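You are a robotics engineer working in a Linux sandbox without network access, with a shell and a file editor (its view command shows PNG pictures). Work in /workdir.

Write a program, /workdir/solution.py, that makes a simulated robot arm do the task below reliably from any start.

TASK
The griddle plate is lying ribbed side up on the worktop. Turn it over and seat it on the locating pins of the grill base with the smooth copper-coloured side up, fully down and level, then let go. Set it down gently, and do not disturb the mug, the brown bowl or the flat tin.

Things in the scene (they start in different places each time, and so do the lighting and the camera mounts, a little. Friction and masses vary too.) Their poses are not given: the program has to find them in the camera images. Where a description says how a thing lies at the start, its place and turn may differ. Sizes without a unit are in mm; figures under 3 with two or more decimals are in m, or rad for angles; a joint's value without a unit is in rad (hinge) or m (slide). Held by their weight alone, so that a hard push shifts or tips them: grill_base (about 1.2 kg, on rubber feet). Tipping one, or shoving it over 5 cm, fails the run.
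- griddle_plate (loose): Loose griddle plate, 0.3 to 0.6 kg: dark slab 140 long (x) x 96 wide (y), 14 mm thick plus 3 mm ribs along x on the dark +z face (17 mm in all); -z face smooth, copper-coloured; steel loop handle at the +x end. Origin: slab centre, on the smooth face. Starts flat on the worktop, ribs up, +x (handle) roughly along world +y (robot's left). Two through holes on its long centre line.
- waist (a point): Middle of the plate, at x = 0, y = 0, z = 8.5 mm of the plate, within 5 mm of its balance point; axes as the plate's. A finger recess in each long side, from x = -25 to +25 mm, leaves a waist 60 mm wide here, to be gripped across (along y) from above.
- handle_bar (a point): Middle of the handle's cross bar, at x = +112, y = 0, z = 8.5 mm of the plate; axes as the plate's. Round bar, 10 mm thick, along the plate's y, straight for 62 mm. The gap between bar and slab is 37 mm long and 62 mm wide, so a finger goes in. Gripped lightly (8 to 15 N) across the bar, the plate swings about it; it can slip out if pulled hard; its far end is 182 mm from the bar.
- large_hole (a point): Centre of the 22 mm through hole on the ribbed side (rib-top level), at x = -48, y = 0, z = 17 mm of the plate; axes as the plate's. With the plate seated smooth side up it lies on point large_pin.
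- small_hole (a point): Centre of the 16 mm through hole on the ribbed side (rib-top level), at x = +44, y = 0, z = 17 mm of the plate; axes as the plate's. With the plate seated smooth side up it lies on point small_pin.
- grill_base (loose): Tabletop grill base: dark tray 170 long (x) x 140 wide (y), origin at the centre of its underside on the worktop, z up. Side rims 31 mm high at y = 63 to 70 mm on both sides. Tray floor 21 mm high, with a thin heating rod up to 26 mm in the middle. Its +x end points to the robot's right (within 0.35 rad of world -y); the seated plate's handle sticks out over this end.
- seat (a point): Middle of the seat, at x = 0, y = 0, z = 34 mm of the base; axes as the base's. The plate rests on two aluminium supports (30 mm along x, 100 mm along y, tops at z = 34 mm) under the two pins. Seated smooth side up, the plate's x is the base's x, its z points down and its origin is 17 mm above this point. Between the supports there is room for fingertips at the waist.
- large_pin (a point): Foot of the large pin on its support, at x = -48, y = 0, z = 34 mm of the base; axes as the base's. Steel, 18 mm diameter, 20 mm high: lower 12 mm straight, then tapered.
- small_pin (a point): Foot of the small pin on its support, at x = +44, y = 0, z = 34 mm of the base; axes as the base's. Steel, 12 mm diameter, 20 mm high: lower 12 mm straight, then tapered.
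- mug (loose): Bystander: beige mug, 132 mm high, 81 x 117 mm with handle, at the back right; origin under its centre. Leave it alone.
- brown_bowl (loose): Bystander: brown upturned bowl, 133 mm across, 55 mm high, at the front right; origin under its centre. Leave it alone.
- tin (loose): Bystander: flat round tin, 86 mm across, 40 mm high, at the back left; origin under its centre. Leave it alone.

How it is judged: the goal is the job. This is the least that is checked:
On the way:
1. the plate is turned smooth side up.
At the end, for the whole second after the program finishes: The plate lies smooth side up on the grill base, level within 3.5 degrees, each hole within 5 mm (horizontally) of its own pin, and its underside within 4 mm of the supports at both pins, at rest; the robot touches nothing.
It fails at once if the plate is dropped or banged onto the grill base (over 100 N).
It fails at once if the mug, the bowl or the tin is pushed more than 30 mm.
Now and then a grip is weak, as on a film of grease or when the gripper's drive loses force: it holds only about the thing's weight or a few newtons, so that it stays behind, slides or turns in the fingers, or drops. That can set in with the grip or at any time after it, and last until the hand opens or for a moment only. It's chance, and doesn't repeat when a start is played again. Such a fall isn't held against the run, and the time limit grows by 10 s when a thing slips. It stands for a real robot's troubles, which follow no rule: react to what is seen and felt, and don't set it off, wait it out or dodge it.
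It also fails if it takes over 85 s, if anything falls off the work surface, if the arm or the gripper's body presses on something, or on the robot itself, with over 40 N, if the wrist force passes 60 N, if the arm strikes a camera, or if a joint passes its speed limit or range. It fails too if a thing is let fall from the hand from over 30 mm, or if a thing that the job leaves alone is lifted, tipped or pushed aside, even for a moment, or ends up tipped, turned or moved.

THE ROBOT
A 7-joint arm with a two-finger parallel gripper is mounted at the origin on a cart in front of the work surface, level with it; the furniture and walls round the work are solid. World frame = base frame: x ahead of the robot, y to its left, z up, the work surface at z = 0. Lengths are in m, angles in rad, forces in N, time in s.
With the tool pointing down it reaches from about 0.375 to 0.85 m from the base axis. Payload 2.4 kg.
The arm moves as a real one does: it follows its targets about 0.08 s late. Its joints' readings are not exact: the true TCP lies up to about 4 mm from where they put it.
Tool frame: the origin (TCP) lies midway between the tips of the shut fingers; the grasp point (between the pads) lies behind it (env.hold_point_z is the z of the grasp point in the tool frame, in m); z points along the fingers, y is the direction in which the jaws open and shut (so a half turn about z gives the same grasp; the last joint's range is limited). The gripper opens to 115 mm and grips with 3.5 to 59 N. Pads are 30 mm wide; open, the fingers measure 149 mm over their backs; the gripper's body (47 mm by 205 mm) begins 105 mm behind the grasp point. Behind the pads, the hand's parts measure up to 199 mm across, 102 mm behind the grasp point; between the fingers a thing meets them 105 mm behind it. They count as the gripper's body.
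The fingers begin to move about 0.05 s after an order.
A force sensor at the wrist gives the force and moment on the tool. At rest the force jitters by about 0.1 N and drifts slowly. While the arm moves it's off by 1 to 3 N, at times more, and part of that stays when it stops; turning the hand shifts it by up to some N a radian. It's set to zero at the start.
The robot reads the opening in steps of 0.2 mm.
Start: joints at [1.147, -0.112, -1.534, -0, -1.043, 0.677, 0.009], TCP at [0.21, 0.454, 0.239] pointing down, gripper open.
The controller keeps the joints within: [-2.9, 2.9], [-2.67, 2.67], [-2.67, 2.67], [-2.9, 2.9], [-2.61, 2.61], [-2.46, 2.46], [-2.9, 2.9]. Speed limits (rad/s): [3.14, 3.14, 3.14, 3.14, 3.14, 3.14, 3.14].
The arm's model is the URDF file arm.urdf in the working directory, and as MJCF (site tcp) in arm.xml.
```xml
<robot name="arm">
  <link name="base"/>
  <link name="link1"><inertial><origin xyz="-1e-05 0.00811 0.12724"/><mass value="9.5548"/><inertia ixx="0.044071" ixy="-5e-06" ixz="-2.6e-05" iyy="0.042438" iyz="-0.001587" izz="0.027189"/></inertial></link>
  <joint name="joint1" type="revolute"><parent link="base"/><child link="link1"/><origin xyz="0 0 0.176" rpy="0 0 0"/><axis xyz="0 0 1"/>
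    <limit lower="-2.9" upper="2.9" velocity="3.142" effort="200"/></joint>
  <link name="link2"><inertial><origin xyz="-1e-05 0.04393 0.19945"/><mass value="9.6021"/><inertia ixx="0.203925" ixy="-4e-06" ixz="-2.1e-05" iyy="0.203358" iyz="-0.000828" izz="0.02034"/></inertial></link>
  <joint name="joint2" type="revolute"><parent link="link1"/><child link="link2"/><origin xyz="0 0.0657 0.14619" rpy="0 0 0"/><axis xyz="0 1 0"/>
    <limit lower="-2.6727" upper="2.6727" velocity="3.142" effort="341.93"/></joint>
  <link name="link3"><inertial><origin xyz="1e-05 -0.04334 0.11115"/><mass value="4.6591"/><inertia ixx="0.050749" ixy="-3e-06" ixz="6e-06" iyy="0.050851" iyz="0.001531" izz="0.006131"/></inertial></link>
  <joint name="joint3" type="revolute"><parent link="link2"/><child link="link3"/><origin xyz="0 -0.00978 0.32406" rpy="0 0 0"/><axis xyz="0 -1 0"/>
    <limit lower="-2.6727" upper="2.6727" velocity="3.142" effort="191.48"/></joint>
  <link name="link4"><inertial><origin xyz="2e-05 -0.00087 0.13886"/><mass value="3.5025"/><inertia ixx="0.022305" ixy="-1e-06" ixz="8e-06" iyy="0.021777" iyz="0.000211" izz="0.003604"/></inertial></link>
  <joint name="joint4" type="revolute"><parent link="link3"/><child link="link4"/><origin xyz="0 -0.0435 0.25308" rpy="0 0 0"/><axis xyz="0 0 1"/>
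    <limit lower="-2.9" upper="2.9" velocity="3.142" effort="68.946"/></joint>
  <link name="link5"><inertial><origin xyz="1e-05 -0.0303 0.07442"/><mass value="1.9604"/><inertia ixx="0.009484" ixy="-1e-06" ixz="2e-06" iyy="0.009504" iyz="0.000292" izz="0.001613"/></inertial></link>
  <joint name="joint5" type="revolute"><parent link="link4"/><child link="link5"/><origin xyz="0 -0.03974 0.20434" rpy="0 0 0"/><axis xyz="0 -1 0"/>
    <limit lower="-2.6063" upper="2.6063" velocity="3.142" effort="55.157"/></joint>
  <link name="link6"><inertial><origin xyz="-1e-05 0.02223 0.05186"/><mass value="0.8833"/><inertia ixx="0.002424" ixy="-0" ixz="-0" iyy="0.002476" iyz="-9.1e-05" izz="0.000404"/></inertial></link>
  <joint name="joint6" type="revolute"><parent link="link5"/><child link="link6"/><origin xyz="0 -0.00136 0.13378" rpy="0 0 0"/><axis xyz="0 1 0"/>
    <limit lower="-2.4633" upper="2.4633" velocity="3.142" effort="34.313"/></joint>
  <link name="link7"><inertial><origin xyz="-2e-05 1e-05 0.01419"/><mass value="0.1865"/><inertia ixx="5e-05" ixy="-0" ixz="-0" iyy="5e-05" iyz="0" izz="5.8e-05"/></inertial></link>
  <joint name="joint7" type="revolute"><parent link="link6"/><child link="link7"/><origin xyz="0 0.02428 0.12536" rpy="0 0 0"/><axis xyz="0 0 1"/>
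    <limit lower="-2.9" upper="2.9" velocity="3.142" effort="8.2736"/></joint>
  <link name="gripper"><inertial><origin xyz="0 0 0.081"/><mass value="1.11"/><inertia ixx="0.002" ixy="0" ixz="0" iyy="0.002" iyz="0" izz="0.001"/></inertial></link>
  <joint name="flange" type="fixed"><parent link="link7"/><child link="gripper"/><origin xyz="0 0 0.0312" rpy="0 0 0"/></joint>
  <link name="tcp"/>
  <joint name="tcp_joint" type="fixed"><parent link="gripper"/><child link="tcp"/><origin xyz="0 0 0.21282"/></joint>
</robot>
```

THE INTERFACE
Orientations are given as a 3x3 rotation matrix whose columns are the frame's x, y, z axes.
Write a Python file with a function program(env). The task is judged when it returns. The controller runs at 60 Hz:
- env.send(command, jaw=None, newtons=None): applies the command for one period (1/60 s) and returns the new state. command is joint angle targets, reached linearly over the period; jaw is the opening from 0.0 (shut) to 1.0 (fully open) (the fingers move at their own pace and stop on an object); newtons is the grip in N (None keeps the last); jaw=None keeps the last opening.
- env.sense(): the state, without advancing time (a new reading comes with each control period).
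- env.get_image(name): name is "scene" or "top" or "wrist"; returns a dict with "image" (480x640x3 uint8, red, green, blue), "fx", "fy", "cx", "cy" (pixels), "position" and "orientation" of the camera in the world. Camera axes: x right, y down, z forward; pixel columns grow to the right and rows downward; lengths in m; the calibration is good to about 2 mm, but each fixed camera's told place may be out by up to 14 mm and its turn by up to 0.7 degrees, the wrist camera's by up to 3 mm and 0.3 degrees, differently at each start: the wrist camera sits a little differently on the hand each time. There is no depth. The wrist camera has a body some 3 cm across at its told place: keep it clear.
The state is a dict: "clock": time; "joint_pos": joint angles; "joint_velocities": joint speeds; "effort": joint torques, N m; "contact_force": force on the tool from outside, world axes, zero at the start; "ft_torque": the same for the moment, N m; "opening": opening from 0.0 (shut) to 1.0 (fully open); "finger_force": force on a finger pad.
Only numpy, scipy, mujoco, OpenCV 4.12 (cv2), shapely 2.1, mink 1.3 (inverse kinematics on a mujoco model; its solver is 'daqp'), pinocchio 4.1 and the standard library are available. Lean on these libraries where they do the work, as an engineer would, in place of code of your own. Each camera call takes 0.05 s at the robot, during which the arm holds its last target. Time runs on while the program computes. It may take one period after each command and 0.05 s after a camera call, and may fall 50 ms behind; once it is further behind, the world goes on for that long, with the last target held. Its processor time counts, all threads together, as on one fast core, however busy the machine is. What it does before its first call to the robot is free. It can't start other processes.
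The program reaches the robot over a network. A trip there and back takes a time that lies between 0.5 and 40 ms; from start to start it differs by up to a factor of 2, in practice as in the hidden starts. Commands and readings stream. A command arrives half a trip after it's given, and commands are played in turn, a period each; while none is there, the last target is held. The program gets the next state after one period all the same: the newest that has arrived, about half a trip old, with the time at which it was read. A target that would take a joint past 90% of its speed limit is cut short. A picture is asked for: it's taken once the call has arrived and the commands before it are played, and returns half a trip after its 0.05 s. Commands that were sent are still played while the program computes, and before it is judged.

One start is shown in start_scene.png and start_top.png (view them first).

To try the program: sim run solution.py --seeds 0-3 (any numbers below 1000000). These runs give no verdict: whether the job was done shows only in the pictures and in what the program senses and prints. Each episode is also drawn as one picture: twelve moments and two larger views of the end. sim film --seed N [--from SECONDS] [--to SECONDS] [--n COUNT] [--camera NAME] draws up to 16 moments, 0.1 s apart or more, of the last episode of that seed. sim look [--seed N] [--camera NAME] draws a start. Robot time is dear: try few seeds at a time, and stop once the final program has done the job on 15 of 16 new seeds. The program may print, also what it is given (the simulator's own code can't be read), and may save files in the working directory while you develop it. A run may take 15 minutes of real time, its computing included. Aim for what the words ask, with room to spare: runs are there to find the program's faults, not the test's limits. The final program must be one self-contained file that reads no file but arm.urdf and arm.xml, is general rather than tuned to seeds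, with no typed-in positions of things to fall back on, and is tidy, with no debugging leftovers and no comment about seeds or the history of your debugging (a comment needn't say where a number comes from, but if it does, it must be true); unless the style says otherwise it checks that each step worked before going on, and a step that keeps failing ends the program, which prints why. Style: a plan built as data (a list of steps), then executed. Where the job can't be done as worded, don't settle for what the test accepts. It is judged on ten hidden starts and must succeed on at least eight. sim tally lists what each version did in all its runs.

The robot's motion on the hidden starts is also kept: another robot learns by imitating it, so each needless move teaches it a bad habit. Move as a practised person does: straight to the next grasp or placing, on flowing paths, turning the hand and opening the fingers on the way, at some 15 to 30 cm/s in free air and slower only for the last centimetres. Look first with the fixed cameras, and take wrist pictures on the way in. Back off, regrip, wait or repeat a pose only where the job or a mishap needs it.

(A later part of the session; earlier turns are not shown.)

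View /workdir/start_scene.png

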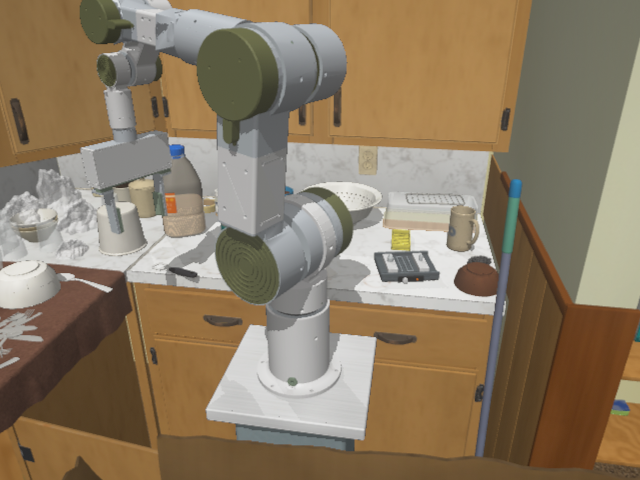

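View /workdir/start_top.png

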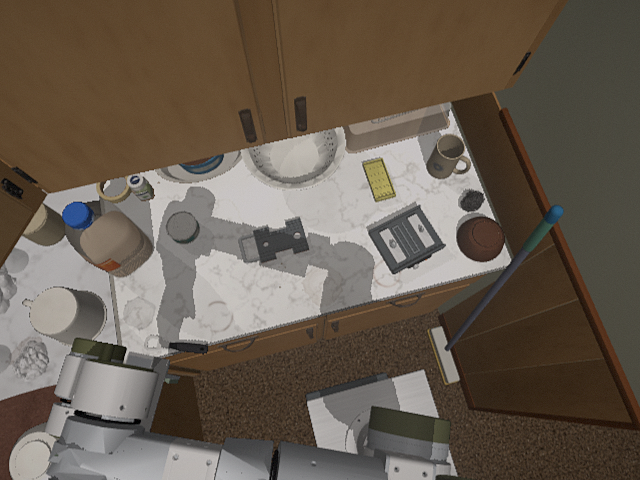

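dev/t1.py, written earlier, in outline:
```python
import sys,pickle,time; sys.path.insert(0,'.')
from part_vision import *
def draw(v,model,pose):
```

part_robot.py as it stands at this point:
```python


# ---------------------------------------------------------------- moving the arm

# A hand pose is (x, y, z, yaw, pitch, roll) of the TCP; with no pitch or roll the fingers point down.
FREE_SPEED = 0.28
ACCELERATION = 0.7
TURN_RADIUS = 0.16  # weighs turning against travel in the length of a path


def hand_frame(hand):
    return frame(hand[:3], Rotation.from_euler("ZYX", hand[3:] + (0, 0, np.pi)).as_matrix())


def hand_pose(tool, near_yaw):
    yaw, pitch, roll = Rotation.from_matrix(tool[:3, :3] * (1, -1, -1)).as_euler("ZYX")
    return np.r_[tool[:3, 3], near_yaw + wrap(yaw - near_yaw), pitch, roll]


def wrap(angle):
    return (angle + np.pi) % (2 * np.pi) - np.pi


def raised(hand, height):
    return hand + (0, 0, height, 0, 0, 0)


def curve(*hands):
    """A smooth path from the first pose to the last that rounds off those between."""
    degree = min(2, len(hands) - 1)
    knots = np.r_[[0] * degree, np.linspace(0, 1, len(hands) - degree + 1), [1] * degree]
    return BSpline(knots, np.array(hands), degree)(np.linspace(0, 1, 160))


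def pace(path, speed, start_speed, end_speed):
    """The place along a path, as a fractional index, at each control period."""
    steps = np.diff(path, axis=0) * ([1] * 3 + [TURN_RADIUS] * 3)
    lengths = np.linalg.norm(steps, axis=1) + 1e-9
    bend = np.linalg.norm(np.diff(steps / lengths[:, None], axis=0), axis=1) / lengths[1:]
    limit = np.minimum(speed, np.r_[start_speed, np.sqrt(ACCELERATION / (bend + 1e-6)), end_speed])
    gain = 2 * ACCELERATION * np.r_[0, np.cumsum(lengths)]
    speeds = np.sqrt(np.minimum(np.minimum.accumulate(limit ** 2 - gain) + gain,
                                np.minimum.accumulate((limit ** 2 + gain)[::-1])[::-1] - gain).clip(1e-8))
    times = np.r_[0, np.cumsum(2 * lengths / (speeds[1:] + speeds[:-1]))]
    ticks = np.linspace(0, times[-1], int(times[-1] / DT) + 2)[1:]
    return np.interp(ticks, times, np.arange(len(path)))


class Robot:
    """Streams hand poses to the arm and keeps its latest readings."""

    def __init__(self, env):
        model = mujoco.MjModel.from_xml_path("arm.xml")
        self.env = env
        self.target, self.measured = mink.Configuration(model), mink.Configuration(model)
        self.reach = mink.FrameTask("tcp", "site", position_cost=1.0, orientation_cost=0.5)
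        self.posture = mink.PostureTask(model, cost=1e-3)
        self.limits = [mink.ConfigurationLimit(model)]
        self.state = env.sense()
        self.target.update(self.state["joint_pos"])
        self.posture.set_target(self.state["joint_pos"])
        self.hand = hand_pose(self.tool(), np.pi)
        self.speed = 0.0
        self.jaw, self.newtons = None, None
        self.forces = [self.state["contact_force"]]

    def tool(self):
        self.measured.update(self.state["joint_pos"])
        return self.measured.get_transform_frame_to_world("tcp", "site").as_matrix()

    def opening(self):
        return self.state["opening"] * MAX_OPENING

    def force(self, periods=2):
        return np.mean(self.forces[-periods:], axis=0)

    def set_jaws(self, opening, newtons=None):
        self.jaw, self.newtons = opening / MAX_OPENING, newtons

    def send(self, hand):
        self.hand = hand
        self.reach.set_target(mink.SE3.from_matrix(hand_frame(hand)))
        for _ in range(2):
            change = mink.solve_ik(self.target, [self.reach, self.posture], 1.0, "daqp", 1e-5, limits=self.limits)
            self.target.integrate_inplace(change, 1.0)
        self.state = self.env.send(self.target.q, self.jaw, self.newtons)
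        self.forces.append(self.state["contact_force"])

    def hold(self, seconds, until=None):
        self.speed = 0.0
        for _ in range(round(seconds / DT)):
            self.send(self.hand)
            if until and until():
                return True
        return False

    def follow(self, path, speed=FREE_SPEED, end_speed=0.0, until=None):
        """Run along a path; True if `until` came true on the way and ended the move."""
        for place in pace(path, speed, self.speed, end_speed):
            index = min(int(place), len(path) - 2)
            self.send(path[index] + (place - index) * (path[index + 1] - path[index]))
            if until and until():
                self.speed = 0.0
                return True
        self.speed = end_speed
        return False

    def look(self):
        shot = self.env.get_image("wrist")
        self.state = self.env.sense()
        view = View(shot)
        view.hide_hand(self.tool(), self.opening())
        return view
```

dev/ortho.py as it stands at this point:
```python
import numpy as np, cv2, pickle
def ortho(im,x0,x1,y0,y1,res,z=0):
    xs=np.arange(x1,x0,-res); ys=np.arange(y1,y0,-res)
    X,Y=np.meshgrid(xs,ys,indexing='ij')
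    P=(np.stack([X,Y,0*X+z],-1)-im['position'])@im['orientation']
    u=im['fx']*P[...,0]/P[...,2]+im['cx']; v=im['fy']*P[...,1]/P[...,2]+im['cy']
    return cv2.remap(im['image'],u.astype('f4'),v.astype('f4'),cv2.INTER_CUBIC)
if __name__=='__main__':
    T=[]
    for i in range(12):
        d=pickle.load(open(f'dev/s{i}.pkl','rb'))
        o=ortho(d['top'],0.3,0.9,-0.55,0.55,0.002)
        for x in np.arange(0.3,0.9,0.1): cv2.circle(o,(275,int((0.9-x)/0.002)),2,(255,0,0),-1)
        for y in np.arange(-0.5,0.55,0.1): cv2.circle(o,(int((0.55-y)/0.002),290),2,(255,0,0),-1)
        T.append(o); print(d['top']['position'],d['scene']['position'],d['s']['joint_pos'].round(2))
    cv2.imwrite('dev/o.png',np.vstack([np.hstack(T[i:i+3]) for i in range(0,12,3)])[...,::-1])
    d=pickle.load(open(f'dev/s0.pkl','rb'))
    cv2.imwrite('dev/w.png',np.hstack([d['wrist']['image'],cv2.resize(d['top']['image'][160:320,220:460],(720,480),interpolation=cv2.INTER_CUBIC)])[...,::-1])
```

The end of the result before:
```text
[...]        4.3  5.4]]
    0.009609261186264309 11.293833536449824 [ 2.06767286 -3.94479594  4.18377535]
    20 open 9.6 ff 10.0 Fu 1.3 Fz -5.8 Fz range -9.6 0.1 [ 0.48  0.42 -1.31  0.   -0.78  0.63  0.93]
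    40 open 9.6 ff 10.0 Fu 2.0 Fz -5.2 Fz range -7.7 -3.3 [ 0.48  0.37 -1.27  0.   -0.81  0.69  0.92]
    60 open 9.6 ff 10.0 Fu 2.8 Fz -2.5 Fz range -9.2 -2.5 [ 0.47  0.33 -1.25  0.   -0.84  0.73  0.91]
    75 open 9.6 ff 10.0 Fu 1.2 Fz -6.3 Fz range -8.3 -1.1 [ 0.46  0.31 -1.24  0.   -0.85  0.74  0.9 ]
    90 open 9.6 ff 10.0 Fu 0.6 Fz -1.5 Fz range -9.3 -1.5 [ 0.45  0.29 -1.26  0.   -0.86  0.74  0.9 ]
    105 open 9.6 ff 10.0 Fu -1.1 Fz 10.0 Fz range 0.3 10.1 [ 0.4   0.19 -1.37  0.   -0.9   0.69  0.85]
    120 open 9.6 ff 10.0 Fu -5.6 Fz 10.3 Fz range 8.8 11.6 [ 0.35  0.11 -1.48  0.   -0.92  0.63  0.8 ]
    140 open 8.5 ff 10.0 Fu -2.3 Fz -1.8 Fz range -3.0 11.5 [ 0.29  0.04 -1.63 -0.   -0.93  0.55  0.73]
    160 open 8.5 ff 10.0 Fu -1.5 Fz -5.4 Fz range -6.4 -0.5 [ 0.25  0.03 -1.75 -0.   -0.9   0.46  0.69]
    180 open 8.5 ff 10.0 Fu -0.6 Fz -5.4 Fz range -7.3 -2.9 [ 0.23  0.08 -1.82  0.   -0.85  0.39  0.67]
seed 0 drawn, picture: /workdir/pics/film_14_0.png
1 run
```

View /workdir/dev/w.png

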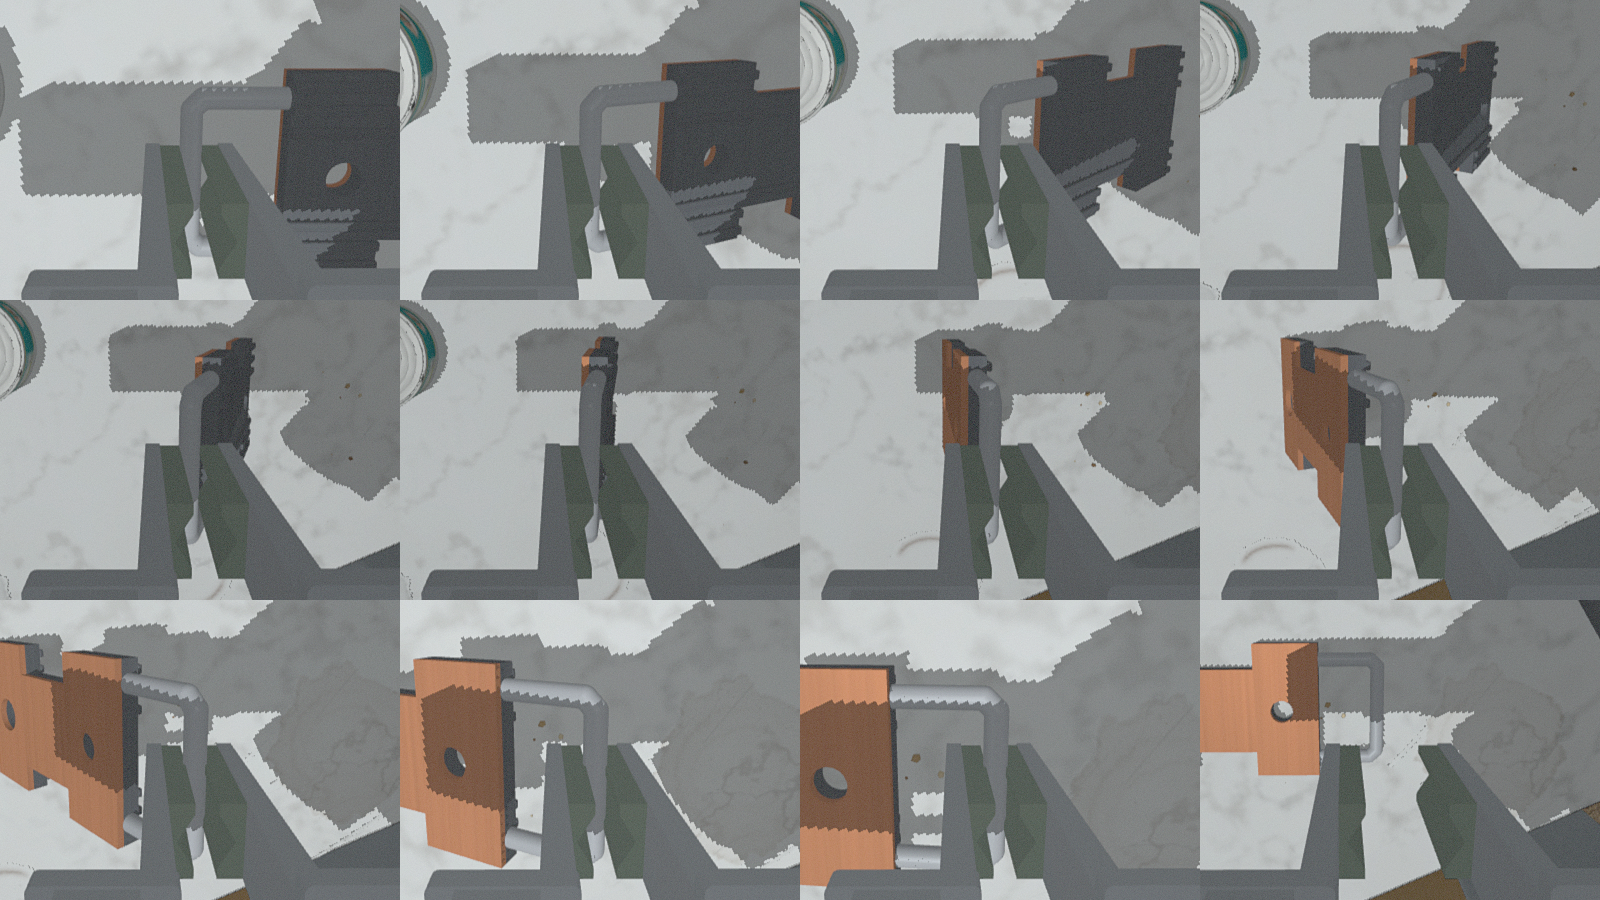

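```bash
cd /workdir; cat > dev/t2.py <<'E'
import sys,json; sys.path.insert(0,'dev')
from t1 import *
ims,tools=pickle.load(open('dev/e2.pkl','rb')); C=json.load(open('dev/cfg.json'));T=[]
R0=tools[0][:3,:3]; u=R0[:,1]*np.sign(R0[1,1]); yaw=np.arctan2(u[1],u[0])
for d,tool,th in zip(ims,tools,C['stops']):
    v=View.__new__(View); v.__dict__=d; best=None
    for dth in (-10,-5,0,5):
      R=Rotation.from_euler('ZY',[yaw,-np.radians(th+dth)]).as_matrix(); P=frame(transform(tool,[0,0,-.007])-R@BAR,R)
      M=RIBBED if th<95 else COPPER
      f=fit_pose(v,M,P,[.005,.005,.005,.1,.1,.1],(24,16,10,6,4,3,3))
      if best is None or f.count>best.count: best=f
    f=best
    print(th,np.degrees(np.arctan2(f.pose[2,0],f.pose[:3,0]@u)).round(1),(transform(np.linalg.inv(tool),transform(f.pose,BAR))*1e3).round(1),(transform(f.pose,[-.07,0,.0085])*1e3).round(1),round(f.support,2),f.count)
E
python dev/t2.py
```

```text
0 -0.1 [-0.1 -0.7 -9.8] [512.5 139.9  12. ] 0.76 68
20 20.1 [-0.3 -0.4 -7.9] [517.1 148.8  10.7] 0.7 111
40 39.8 [-0.4 -0.4 -6.1] [528.5 171.7   9. ] 0.62 108
60 59.3 [-0.4 -0.3 -3.6] [546.1 207.    6.1] 0.64 94
75 71.3 [ -3.2  -6.3 -11.2] [551.3 223.9  10.6] 0.51 65
90 78.9 [-0.8  1.8 -7.3] [570.  245.3   9.2] 0.6 75
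105 95.7 [-2.4 -2.8 -9.7] [569.  246.4   6.8] 0.7 88
120 110.9 [ -3.8  -2.7 -18.1] [568.1 245.9   9.3] 0.72 123
140 132.2 [ -3.7  -2.7 -25.5] [570.9 254.7  10. ] 0.77 148
160 153.6 [ -4.2  -1.8 -27.2] [575.7 266.2  12.2] 0.77 148
180 173.3 [ -4.6  -1.3 -30.2] [578.2 272.2  11.4] 0.8 90
```

```bash
cd /workdir; python - <<'E'
s=open('part_robot.py').read()
s=s.replace('''        self.forces.append(self.state["contact_force"])
''','''        self.forces.append(self.state["contact_force"])
        if np.linalg.norm(self.force()) > max(FORCE_LIMIT, np.linalg.norm(self.forces[-3:][0])):
            self.stop()
            raise StepFailed("the hand met something hard")

    def stop(self):
        """Take back the lead that the target has over the arm."""
        self.hand, self.speed = np.r_[self.tool()[:3, 3], self.hand[3:]], 0.0
''')
s=s.replace("TURN_RADIUS = 0.16","FORCE_LIMIT = 38.0\nTURN_RADIUS = 0.16")
s=s[:s.index("    def look(self)")]+'''    def touch_down(self, path, speed, newtons):
        """Run down a path until the upward force rises by `newtons`; True if it did."""
        start = len(self.forces)

        def touching():
            return self.force(1)[2] - np.median([f[2] for f in self.forces[start - 1:][-15:]]) > newtons

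        touched = self.follow(path, speed, until=touching)
        if touched:
            self.stop()
        return touched

    def grip(self, width, newtons):
        """Shut the fingers on something that should be `width` wide."""
        self.set_jaws(0.0, newtons)
        self.hold(1.0, until=lambda: self.state["finger_force"] > 0.7 * newtons and self.opening() < width + 0.002)
        self.hold(0.08)
        if abs(self.opening() - width) > 0.004:
            raise StepFailed(f"the fingers stopped {self.opening() * 1000:.0f} mm apart, not {width * 1000:.0f} mm")

    def release(self, opening):
        self.set_jaws(opening)
        if not self.hold(1.0, until=lambda: self.opening() > opening - 0.008):
            raise StepFailed("the fingers did not open")

    def look(self):
        """A wrist picture, and the tool's pose at the moment it was taken.

        The first call must be made at rest: it notes where the camera sits on the hand.
        """
        view = View(self.env.get_image("wrist"))
        self.state = self.env.sense()
        camera = frame(view.position, view.rotation)
        if self.tool_in_camera is None:
            self.tool_in_camera = np.linalg.inv(camera) @ self.tool()
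        tool = camera @ self.tool_in_camera
        view.hide_hand(tool, self.opening())
        return view, tool
'''
s=s.replace('''        self.jaw, self.newtons = None, None
''','''        self.jaw, self.newtons = None, None
        self.tool_in_camera = None
''')
open('part_robot.py','w').write(s)
E
cat > part_task.py <<'E'


# ---------------------------------------------------------------- finding the things

GOOD_SUPPORT = 0.55  # share of the outline in sight that must lie on edges in the picture
ON_WORKTOP = (0.02, 0.02, 0.004, 0.01, 0.01, 0.1)
ANY_POSE = (0.03, 0.03, 0.03, 0.3, 0.3, 0.2)
WIDE_REACHES = (26, 18, 12, 8, 5, 3, 3)


@dataclass
class World:
    """What the robot believes."""
    plate: np.ndarray
    base: np.ndarray
    clearance: np.ndarray  # distance to the nearest other thing, per map cell
    world_to_map: np.ndarray = None  # known once the wrist camera has seen the plate too
    table: float = 0.0  # height of the worktop as the wrist camera sees it
    felt_offset: float = 0.0  # a height as the fingers feel it, less that height as seen
    landing: np.ndarray = None  # where the plate is meant to come down next
    plate_in_hand: np.ndarray = None


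def good(fit):
    return fit.support > GOOD_SUPPORT and fit.count > 45


def find_from_above(view, feature, template, model, yaws, name):
    fits = [fit_pose(view, model, level_frame([x, y, 0], yaw), (0.02, 0.02, 2e-4, 1e-3, 1e-3, 0.1), (4, 3, 2, 2))
            for x, y, yaw in search(feature, template, yaws, count=2)]
    best = max(fits, key=lambda fit: fit.count)
    if not good(best):
        raise StepFailed(f"the {name} is not to be seen from above")
    return best.pose


def clearance_map(view, plate):
    """Distance to whatever is darker or more colourful than the worktop, the plate excepted."""
    rgb = cv2.blur(plan_view(view, 0.01)[0], (2, 2))
    value = rgb.max(-1)
    taken = (value < 0.35 * np.percentile(value, 70)) | (value - rgb.min(-1) > 0.22 * value + 5)
    free = (~taken).astype(np.uint8)
    fill(free, map_cells(transform(plate, prism(rectangle(-0.082, 0.125, 0.06), 0, 0)[:4])), 1)
    return cv2.distanceTransform(free, cv2.DIST_L2, 3) * CELL


def survey_from_above(robot):
    view = View(robot.env.get_image("top"))
    feature = darkness(plan_view(view, 0.015)[0])
    turns = np.linspace(-0.72, 0.72, 13)
    plate = find_from_above(view, feature, plate_template, RIBBED, np.pi / 2 + turns, "plate")
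    base = find_from_above(view, feature, base_template, BASE, -np.pi / 2 + turns[3:-3], "grill base")
    robot.look()
    return World(plate, base, clearance_map(view, plate))


def fit_plate(view, guess, spread):
    return fit_pose(view, COPPER if copper_up(guess) else RIBBED, guess, spread, WIDE_REACHES)


def fit_fallen_plate(view, world):
    """Search a wrist picture for the plate, either side up, flat or propped on something."""
    ribs_up_yaw = yaw_of(world.plate) + np.pi * copper_up(world.plate)
    turns = np.linspace(-0.84, 0.84, 15)
    fits = []
    for inverted, channel, heights in ((True, copperness, (THICKNESS, 0.055)), (False, darkness, (0.0, 0.025))):
        for height in heights:
            colours, in_sight = plan_view(view, world.table + height)
            feature = channel(colours)
            feature[~in_sight] = feature[in_sight].mean()
            for x, y, yaw in search(feature, plate_template, ribs_up_yaw + np.pi * inverted + turns, count=2):
                fit = fit_plate(view, level_frame([x, y, world.table + height], yaw, inverted), ANY_POSE)
                fits.append(fit_plate(view, fit.pose, ANY_POSE))
        fits = [fit for fit in fits if good(fit) and tilt_of(fit.pose) < 0.7]
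        if fits:
            return max(fits, key=lambda fit: fit.count)
    return None


def lies_on_worktop(world):
    return tilt_of(world.plate) < 0.06 and transform(world.plate, WAIST)[2] - world.table < 0.018


def refine_plate(robot, world):
    view, _ = robot.look()
    fit = fit_plate(view, world.plate, ON_WORKTOP if lies_on_worktop(world) else ANY_POSE)
    if not good(fit):
        raise StepFailed("the plate is not where, or not the way up, it should be")
    if world.world_to_map is None:
        correction = level_frame(fit.pose[:3, 3], yaw_of(fit.pose)) @ np.linalg.inv(world.plate)
        world.base = correction @ world.base
        world.world_to_map = np.linalg.inv(correction)
        world.table = fit.pose[2, 3]
    world.plate = fit.pose


# ---------------------------------------------------------------- turning the plate over

# The bar rolls towards the fingertips as it turns between the pads under load. So
# the hand leans along with the plate on the way up, and is pushed deeper onto the
# bar while the plate stands on its end; laying it down rolls the bar out again.
BAR_RADIUS = 0.005
BAR_OPENING = 0.028
START_DEPTH, TOP_DEPTH = 0.008, 0.0145  # of the bar, behind the fingertips
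LEAN = np.radians(35)
STANDS, TOPPLES = np.radians(81), np.radians(102)  # the plate's pitch between which its far end stays put
TRAIL = 0.015  # the far end is drawn along this far on the way down
NEAREST_REACH = 0.39
FARTHEST_X = 0.62  # keeps the wrist and its camera clear of the wall cupboards


def handle_grasp(plate):
    return np.r_[transform(plate, BAR) - START_DEPTH * UP, np.pi + wrap(yaw_of(plate) - np.pi / 2), 0, 0]


def choose_drag(world):
    """How far to draw the far end in while lifting, so that the plate comes down on a free spot."""
    plate = level_frame(transform(world.plate, BAR), yaw_of(world.plate))

    def room(x0, x1, half_width):
        points = [(x, y, 0) for x in np.linspace(x0, x1, 12) for y in np.linspace(-half_width, half_width, 7)]
        cells = np.round(map_cells(transform(world.world_to_map @ plate, points))).astype(int)
        return world.clearance[tuple(np.clip(cells, 0, np.array(world.clearance.shape) - 1).T)].min()

    def cost(drag):
        pivot = drag - BAR_TO_END
        end = pivot - TRAIL
        bar = end - BAR_TO_END
        landing_room = min(room(end - 0.14, pivot, 0.048), room(bar, end, 0.041), room(bar - 0.032, bar, 0.016))
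        falling_back_room = room(0, drag, 0.041)
        stops = transform(plate, [(bar, 0, 0), (end - 0.07, 0, 0), (pivot, 0, 0), (pivot - 0.2, 0, 0)])
        out_of_reach = (max(0, NEAREST_REACH - np.hypot(*stops[:3, :2].T).min())
                        + max(0, stops[:, 0].max() - FARTHEST_X + 0.02))
        return (40 * max(0, 0.03 - landing_room) + 20 * out_of_reach + 0.05 * (falling_back_room < 0.005)
                + abs(drag - 0.12))

    return min(np.arange(0.0, 0.24, 0.01), key=cost)


def swing_path(start, bar_height, table, drag):
    """Hand poses that take the bar from `start` over the plate's far end and down to the worktop."""
    first = np.arcsin(np.clip((bar_height - BAR[2]) / BAR_TO_END, 0, 0.5))
    pitch = np.linspace(first, np.pi, 240)
    rising = np.minimum(pitch, STANDS) - first
    over = smoothstep((pitch - STANDS) / (TOPPLES - STANDS))
    lean = LEAN * np.tanh(rising / LEAN) * (1 - smoothstep((pitch - STANDS + 0.05) / (TOPPLES - STANDS + 0.1)))
    depth = ((1 - over) * (START_DEPTH - BAR_RADIUS * (rising - LEAN * np.tanh(rising / LEAN)))
             + over * TOP_DEPTH - BAR_RADIUS * np.maximum(pitch - TOPPLES, 0))
    far_end = (drag * (np.cos(first) - np.cos(first + rising)) / (np.cos(first) - np.cos(STANDS))
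               - TRAIL * smoothstep((pitch - TOPPLES + 0.2) / 1.2))
    along = far_end + BAR_TO_END * (np.cos(pitch) - np.cos(first)) + depth * np.sin(lean)
    height = BAR_TO_END * np.sin(pitch) + BAR[2] * abs(np.cos(pitch)) - depth * np.cos(lean)
    path = np.tile(start, (len(pitch), 1))
    path[:, :3] += np.outer(along, hand_frame(start)[:3, 1])
    path[:, 2] = table + height + (start[2] - table - height[0]) * (1 - smoothstep(rising / STANDS))
    path[:, 5] = -lean
    path = np.pad(path, ((16, 16), (0, 0)), mode="reflect", reflect_type="odd")
    return gaussian_filter1d(path, 3, axis=0)[16:-16]


def approach_handle(robot, world, height):
    grasp = handle_grasp(world.plate)
    robot.set_jaws(BAR_OPENING)
    robot.follow(curve(robot.hand, raised(grasp, max(height, min(0.2, robot.hand[2] - grasp[2]))), raised(grasp, height)),
                 end_speed=LOOK_SPEED)
    refine_plate(robot, world)


def grip_handle(robot, world, newtons):
    grasp = raised(handle_grasp(world.plate), world.felt_offset)
    robot.follow(curve(robot.hand, raised(grasp, 0.06), raised(grasp, 0.035), raised(grasp, 0.006)), 0.2, TOUCH_SPEED)
    flat = lies_on_worktop(world)
    if robot.touch_down(curve(robot.hand, raised(grasp, -0.008 if flat else -0.002)), TOUCH_SPEED, 3.0):
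        if flat:
            world.felt_offset = robot.hand[2] - world.table
        robot.hand = raised(robot.hand, 0.001)
    elif flat:
        raise StepFailed("the fingertips did not meet the worktop")
    robot.grip(2 * BAR_RADIUS, newtons)


def swing_over(robot, world, speed):
    table = world.table + world.felt_offset
    path = swing_path(robot.hand, transform(world.plate, BAR)[2] - world.table, table, choose_drag(world))
    landing = level_frame([*path[-1, :2], world.table + THICKNESS], yaw_of(world.plate) + np.pi, inverted=True)
    world.landing = landing @ frame([-BAR[0], 0, 0], np.eye(3))
    last = np.flatnonzero(path[:, 2] > table + 0.007)[-1]
    if robot.follow(path[:last + 1], speed, TOUCH_SPEED, until=lambda: robot.opening() < BAR_RADIUS):
        raise StepFailed("the handle slipped out of the fingers")
    robot.touch_down(curve(robot.hand, path[-1]), TOUCH_SPEED, 4.0)
    world.plate = world.landing


def let_go(robot, world, opening):
    robot.release(opening)
    world.plate_in_hand = None


# ---------------------------------------------------------------- seating the plate

LOOK_SPEED = 0.07
TOUCH_SPEED = 0.016
WAIST_WIDTH = 0.060
WAIST_OPENING = 0.082
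TIP_DEPTH = 0.0145  # of the fingertips, below the copper face


def waist_grasp(robot, world):
    """The grasp on the waist that has the camera ahead of the hand on the way to the base."""
    plate = world.plate
    if lies_on_worktop(world):
        plate = level_frame(plate[:3, 3], yaw_of(plate), inverted=True)
    travel = world.base[:3, 3] - plate[:3, 3]
    backwards = -travel if np.hypot(*travel[:2]) > 0.1 else hand_frame(robot.hand)[:3, 0]
    turn = 0 if plate[:3, 0] @ backwards > 0 else np.pi
    return raised(hand_pose(plate @ level_frame([0, 0, TIP_DEPTH], turn), np.pi), world.felt_offset)


def backed_off(hand, distance):
    return np.r_[transform(hand_frame(hand), [0, 0, -distance]), hand[3:]]


def approach_waist(robot, world, height):
    above = backed_off(waist_grasp(robot, world), height)
    clear = max(0.0, above[2] - robot.hand[2])

    def open_once_clear():
        if robot.hand[2] > above[2] - 0.03:
            robot.set_jaws(WAIST_OPENING)

    robot.follow(curve(robot.hand, raised(robot.hand, 0.15 * clear), raised(robot.hand, clear), above),
                 end_speed=LOOK_SPEED, until=open_once_clear)
    robot.set_jaws(WAIST_OPENING)
    refine_plate(robot, world)


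def grip_waist(robot, world, newtons):
    grasp = waist_grasp(robot, world)
    robot.follow(curve(robot.hand, backed_off(grasp, 0.055), backed_off(grasp, 0.04), backed_off(grasp, 0.02)), 0.15, 0.05)
    robot.touch_down(curve(robot.hand, grasp), 0.05 if lies_on_worktop(world) else 0.025, 6.0)
    if robot.hand[2] > grasp[2] + 0.008:
        raise StepFailed("the fingers met something above the waist")
    robot.grip(WAIST_WIDTH, newtons)
    world.plate_in_hand = np.linalg.inv(raised_frame(robot.tool(), -world.felt_offset)) @ world.plate


def raised_frame(pose, height):
    return frame(pose[:3, 3] + height * UP, pose[:3, :3])


def seating_hand(world):
    return hand_pose(seated_pose(world.base) @ np.linalg.inv(world.plate_in_hand), np.pi)


def carry(robot, world, path, speed, end_speed):
    if robot.follow(path, speed, end_speed, until=lambda: robot.opening() < WAIST_WIDTH - 0.008):
        world.landing = robot.tool() @ world.plate_in_hand
        world.plate_in_hand = None
        raise StepFailed("the plate slipped out of the fingers")


def carry_to_base(robot, world, height, short_by):
    """Stop short of the seat, where the camera sees the far support past the plate."""
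    lookout = raised(seating_hand(world), height)
    lookout[:2] += short_by * hand_frame(lookout)[:2, 0]
    rise = max(lookout[2] - robot.hand[2], 0.03)
    top = raised(robot.hand, rise)
    onward = top + (lookout - top) * min(0.5, 0.09 / np.linalg.norm(lookout[:3] - top[:3]))
    carry(robot, world, curve(robot.hand, raised(robot.hand, 0.2 * rise), top, onward, lookout), 0.25, LOOK_SPEED)


def sight_pins(robot, world):
    """Measure plate and base in one picture, so that the camera's own error cancels."""
    view, tool = robot.look()
    guess = tool @ world.plate_in_hand
    plate = fit_plate(view, guess, (0.005, 0.005, 0.004, 0.03, 0.03, 0.03))
    if plate.support < 0.8:
        turned = [guess @ frame(np.zeros(3), Rotation.from_euler("y", angle).as_matrix()) for angle in (-0.3, 0, 0.3)]
        plate = max([plate] + [fit_plate(view, pose, ANY_POSE) for pose in turned], key=lambda fit: fit.support)
    if not good(plate):
        raise StepFailed("the plate is not to be seen in the hand")
    world.plate_in_hand = np.linalg.inv(tool) @ plate.pose
    view.hide_plate(plate.pose)
    base = fit_pose(view, BASE, world.base, (0.01, 0.01, 0.002, 0.003, 0.003, 0.05), WIDE_REACHES)
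    if not good(base):
        raise StepFailed("the supports are not to be seen")
    world.base = level_frame(base.pose[:3, 3], yaw_of(base.pose))


def lower_onto_pins(robot, world):
    seat = seating_hand(world)
    carry(robot, world, curve(robot.hand, raised(seat, PIN_HEIGHT + 0.028), raised(seat, PIN_HEIGHT + 0.012),
                              raised(seat, PIN_HEIGHT + 0.003)), 0.12, 0.03)
    path = curve(robot.hand, raised(seat, -0.006))
    speed = np.interp(path[:, 2] - seat[2], (0.003, 0.008), (TOUCH_SPEED, 0.03))
    touched = robot.touch_down(path, speed, 8.0)
    world.plate = world.landing = seated_pose(world.base)
    if touched and robot.hand[2] > seat[2] + 0.005 and robot.opening() > WAIST_WIDTH - 0.008:
        raise StepFailed("the plate caught on the pins")


def withdraw_and_check(robot, world, height):
    robot.follow(curve(robot.hand, raised(robot.hand, height)), 0.2)
    view, _ = robot.look()
    seated = seated_pose(world.base)
    fit = fit_plate(view, seated, ANY_POSE)
    holes = [(x, 0, 0) for x, _ in HOLES]
    miss = transform(fit.pose, holes) - transform(seated, holes)
    if not good(fit) or np.hypot(*miss[:, :2].T).max() > 0.005 or miss[:, 2].max() > 0.006:
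        raise StepFailed("the plate is not down on its pins")


def find_plate_again(robot, world, height):
    """Lift the open hand clear and look over the place where the plate may have come to lie."""
    robot.release(min(MAX_OPENING, max(robot.opening() + 0.01, BAR_OPENING)))
    world.plate_in_hand = None
    places = [pose[:2, 3] for pose in (world.plate, world.landing) if pose is not None]
    here = robot.hand
    for place in [np.clip(here[:2], np.min(places, 0), np.max(places, 0))] + places:
        above = np.r_[place, height, robot.hand[3], 0, 0]
        top = raised(robot.hand, max(0.0, height - robot.hand[2]))
        robot.follow(curve(robot.hand, (robot.hand + top) / 2, top, above))
        fit = fit_fallen_plate(robot.look()[0], world)
        if fit:
            world.plate = fit.pose
            return
    raise StepFailed("the plate is nowhere to be seen")


# ---------------------------------------------------------------- the plan

Step = namedtuple("Step", "name action settings")

FIND_AGAIN = [Step("find the plate again", find_plate_again, dict(height=0.2))]
TURN_OVER = [
    Step("approach the handle", approach_handle, dict(height=0.11)),
    Step("grip the handle", grip_handle, dict(newtons=9.0)),
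    Step("swing the plate over", swing_over, dict(speed=0.22)),
    Step("let go of the handle", let_go, dict(opening=BAR_OPENING)),
]
PICK_UP = [
    Step("approach the waist", approach_waist, dict(height=0.08)),
    Step("grip the waist", grip_waist, dict(newtons=30.0)),
]
SEAT = [
    Step("carry to the base", carry_to_base, dict(height=0.05, short_by=0.046)),
    Step("sight the pins", sight_pins, {}),
    Step("lower onto the pins", lower_onto_pins, {}),
    Step("let go of the plate", let_go, dict(opening=WAIST_OPENING)),
    Step("withdraw and check", withdraw_and_check, dict(height=0.07)),
]
MAX_FAILURES = 3


def build_plan(world):
    """The steps that remain, given how the plate lies."""
    if world.plate_in_hand is not None:
        return SEAT
    return ([] if copper_up(world.plate) else TURN_OVER) + PICK_UP + SEAT


def execute(plan, robot, world):
    """Run steps in turn; returns the step that failed and why, or None."""
    for step in plan:
        try:
            step.action(robot, world, **step.settings)
        except StepFailed as failure:
            return step, failure
    return None


def program(env):
    robot = Robot(env)
    try:
        world = survey_from_above(robot)
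    except StepFailed as failure:
        print(f"Giving up: {failure}.")
        return
    failures = Counter()
    plan = build_plan(world)
    while True:
        failed = execute(plan, robot, world)
        if failed:
            step, reason = failed
            failures[step.name] += 1
            print(f"{robot.state['clock']:.1f} s: '{step.name}' failed: {reason}.")
            if failures[step.name] >= MAX_FAILURES:
                print(f"Giving up: '{step.name}' keeps failing.")
                return
            still_held = world.plate_in_hand is not None and robot.opening() > WAIST_WIDTH - 0.008
            plan = build_plan(world) if still_held else FIND_AGAIN
        elif plan is FIND_AGAIN:
            plan = build_plan(world)
        else:
            print("The plate is seated, copper side up.")
            return
E
cat > dev/hooks.py <<'E'


import pickle, os
_L=dict(views=[],fits=[],states=[],steps=[])
_fit=fit_pose
def fit_pose(view,model,guess,spread,*a):
    f=_fit(view,model,guess,spread,*a)
    if not any(view is v for v in _L['views']): _L['views'].append(view)
    _L['fits'].append(([view is v for v in _L['views']].index(True),'RIBBED' if model is RIBBED else 'COPPER' if model is COPPER else 'BASE',guess,f.pose,f.support,f.count,view.hidden.copy()))
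    return f
_send=Robot.send
def _s(self,hand):
    try: _send(self,hand)
    finally: _L['states'].append((self.state,hand,self.tool()))
Robot.send=_s
_cd=choose_drag
def choose_drag(w):
    d=_cd(w); print('   drag',round(d,3)); return d
def execute(plan,robot,world):
    for step in plan:
        n=len(robot.forces); k=len(_L['fits']); out=None
        try: step.action(robot,world,**step.settings)
        except StepFailed as f: out=step,f
        F=np.array(robot.forces[n-1:]); _L['steps'].append((step.name,len(_L['states'])))
        x=''
        if step.action is grip_handle: x='table %.1f felt %.1f'%(world.table*1e3,world.felt_offset*1e3)
        if step.action is swing_over:
            x='tipz %.1f'%((robot.tool()[2,3]-world.table-world.felt_offset)*1e3)
            if DEPTH and not out:
                v,t=robot.look(); f=fit_plate(v,world.plate,ANY_POSE); x+=' barz %.1f'%((transform(f.pose,BAR)[2]-world.table)*1e3)
        if step.action is lower_onto_pins and world.plate_in_hand is not None: x='err %s F %s'%(((robot.tool()[:3,3]-seating_hand(world)[:3])*1e3).round(1),(F[-1]-F[-40:][0]).round(1))
        fs=_L['fits'][k:]
        for f in fs if len(fs)<4 else [max(fs,key=lambda f:f[5])]:
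            x+=' [%s d%s yaw%.3f tilt%.3f %.2f %d]'%(f[1][0],((f[3][:3,3]-f[2][:3,3])*1e3).round(1),wrap(yaw_of(f[3])-yaw_of(f[2])),tilt_of(f[3]),f[4],f[5])
        print('%5.1f %-20s Fmax %4.1f open %4.1f'%(robot.state['clock'],step.name,np.linalg.norm(F,axis=1).max(),robot.opening()*1e3),x)
        if out: return out
_p=program
def program(env):
    try: _p(env)
    finally:
        _L['views']=[dict(v.__dict__,rgb=v.rgb.astype('u1')) for v in _L['views']]
        n=len(os.listdir('dev/logs')); 
        while True:
            try: fh=open('dev/logs/%03d.pkl'%n,'xb'); break
            except FileExistsError: n+=1
        pickle.dump(_L,fh); fh.close(); print('log',n)
DEPTH=True
E
mkdir -p dev/logs; cat > build.sh <<'E'
cat part_vision.py part_robot.py part_task.py > solution.py; cat solution.py dev/hooks.py > debug.py
E
sh build.sh; cat > dev/t3.py <<'E'
import sys,pickle; sys.path.insert(0,'.')
from solution import *
T=[]
for i in range(12):
    d=pickle.load(open(f'dev/s{i}.pkl','rb'))
    class R:
        class env: get_image=lambda n:d[n]
        look=lambda:0
    w=survey_from_above(R); w.world_to_map=np.eye(4); D=choose_drag(w); print(i,D)
    im=plan_view(View(d['top']),.01)[0].astype('u1'); im[w.clearance==0]=(255,0,0); im=cv2.resize(im,None,fx=1.5,fy=1.5)
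    P=level_frame(transform(w.plate,BAR),yaw_of(w.plate))
    c=map_cells(transform(P,prism(rectangle(D-.182-.015-.182-.032,D-.182,.048),0,0)[:4]))*1.5
    cv2.polylines(im,[c[:,::-1].astype('i4')],True,(0,0,255)); T.append(im[::-1,::-1])
cv2.imwrite('dev/w.png',np.vstack([np.hstack(T[i:i+3]) for i in range(0,12,3)])[...,::-1])
E
python dev/t3.py; sim run debug.py --seeds 0-1
```

View /workdir/dev/w.png

```text
0 0.08
1 0.12
2 0.17
3 0.12
4 0.18
5 0.12
6 0.12
7 0.12
8 0.09
9 0.09
10 0.12
11 0.15
seed 0: ran (16.95 s, 0.09 s of it while the program computed)
  peaks (forces smoothed over 0.04 s; joint_speed as a share of its limit): {'wrist_N': 13.46, 'joint_speed': 0.56}
  printed:
      2.5 approach the handle  Fmax  5.8 open 28.0  [R d[-11.    4.    2.7] yaw0.023 tilt0.001 0.88 150]
      4.2 grip the handle      Fmax 11.8 open  9.6 table 2.7 felt -0.8
       drag 0.08
      7.9 swing the plate over Fmax 14.7 open  9.6 tipz 3.0 barz 21.8 [C d[-1.7  0.7  5.1] yaw0.008 tilt0.074 0.86 80]
      8.1 let go of the handle Fmax  4.5 open 20.1 
      9.9 approach the waist   Fmax  7.9 open 81.9  [C d[ 0.3  1.1 -0. ] yaw0.007 tilt0.004 1.00 197]
     11.3 grip the waist       Fmax  7.8 open 59.6 
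     13.0 carry to the base    Fmax 10.3 open 59.6 
     13.1 sight the pins       Fmax  8.2 open 59.6  [C d[-0.3  0.4  0.7] yaw0.000 tilt0.005 1.00 90] [B d[-2.8  3.8  0.5] yaw-0.001 tilt0.000 0.94 96]
     14.5 lower onto the pins  Fmax 17.7 open 59.6 err [0.  0.2 4.8] F [-0.7  2.  22. ]
     14.8 let go of the plate  Fmax 17.7 open 74.0 
     15.5 withdraw and check   Fmax  7.2 open 81.9  [C d[-0.1  0.3  0.5] yaw0.002 tilt0.000 0.99 197]
    The plate is seated, copper side up.
    log 0
seed 1: ran (18.17 s, 0.17 s of it while the program computed)
  peaks (forces smoothed over 0.04 s; joint_speed as a share of its limit): {'wrist_N': 16.02, 'joint_speed': 0.45}
  printed:
      2.9 approach the handle  Fmax  4.5 open 28.0  [R d[ 11.3 -15.1   2.4] yaw0.017 tilt0.002 0.87 169]
      4.6 grip the handle      Fmax 12.7 open  9.6 table 2.4 felt -1.0
       drag 0.12
      8.3 swing the plate over Fmax 16.9 open  8.5 tipz 2.9 barz 27.2 [C d[-3.3  2.9  6.4] yaw0.004 tilt0.111 0.83 77]
      8.5 let go of the handle Fmax  3.8 open 21.0 
     10.3 approach the waist   Fmax  5.2 open 81.9  [C d[-4.1 -1.6  0. ] yaw0.001 tilt0.002 1.00 195]
     11.7 grip the waist       Fmax  6.4 open 59.6 
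     14.1 carry to the base    Fmax 10.0 open 59.6 
     14.2 sight the pins       Fmax  6.1 open 59.6  [C d[-0.2 -1.3  0.7] yaw0.001 tilt0.009 0.99 89] [B d[ 3.1 -3.   0. ] yaw-0.004 tilt0.000 0.92 154]
     15.9 lower onto the pins  Fmax  8.0 open 59.6 err [ 0.4 -0.1  0.6] F [-0.5  0.6  8.1]
     16.1 let go of the plate  Fmax  3.1 open 74.0 
     16.9 withdraw and check   Fmax  3.7 open 81.9  [C d[-0.2  0.4  1.6] yaw0.001 tilt0.006 0.98 189]
    The plate is seated, copper side up.
    log 1
seed 0 drawn, picture: /workdir/pics/film_16_0.png
seed 1 drawn, picture: /workdir/pics/film_16_1.png
2 run
```

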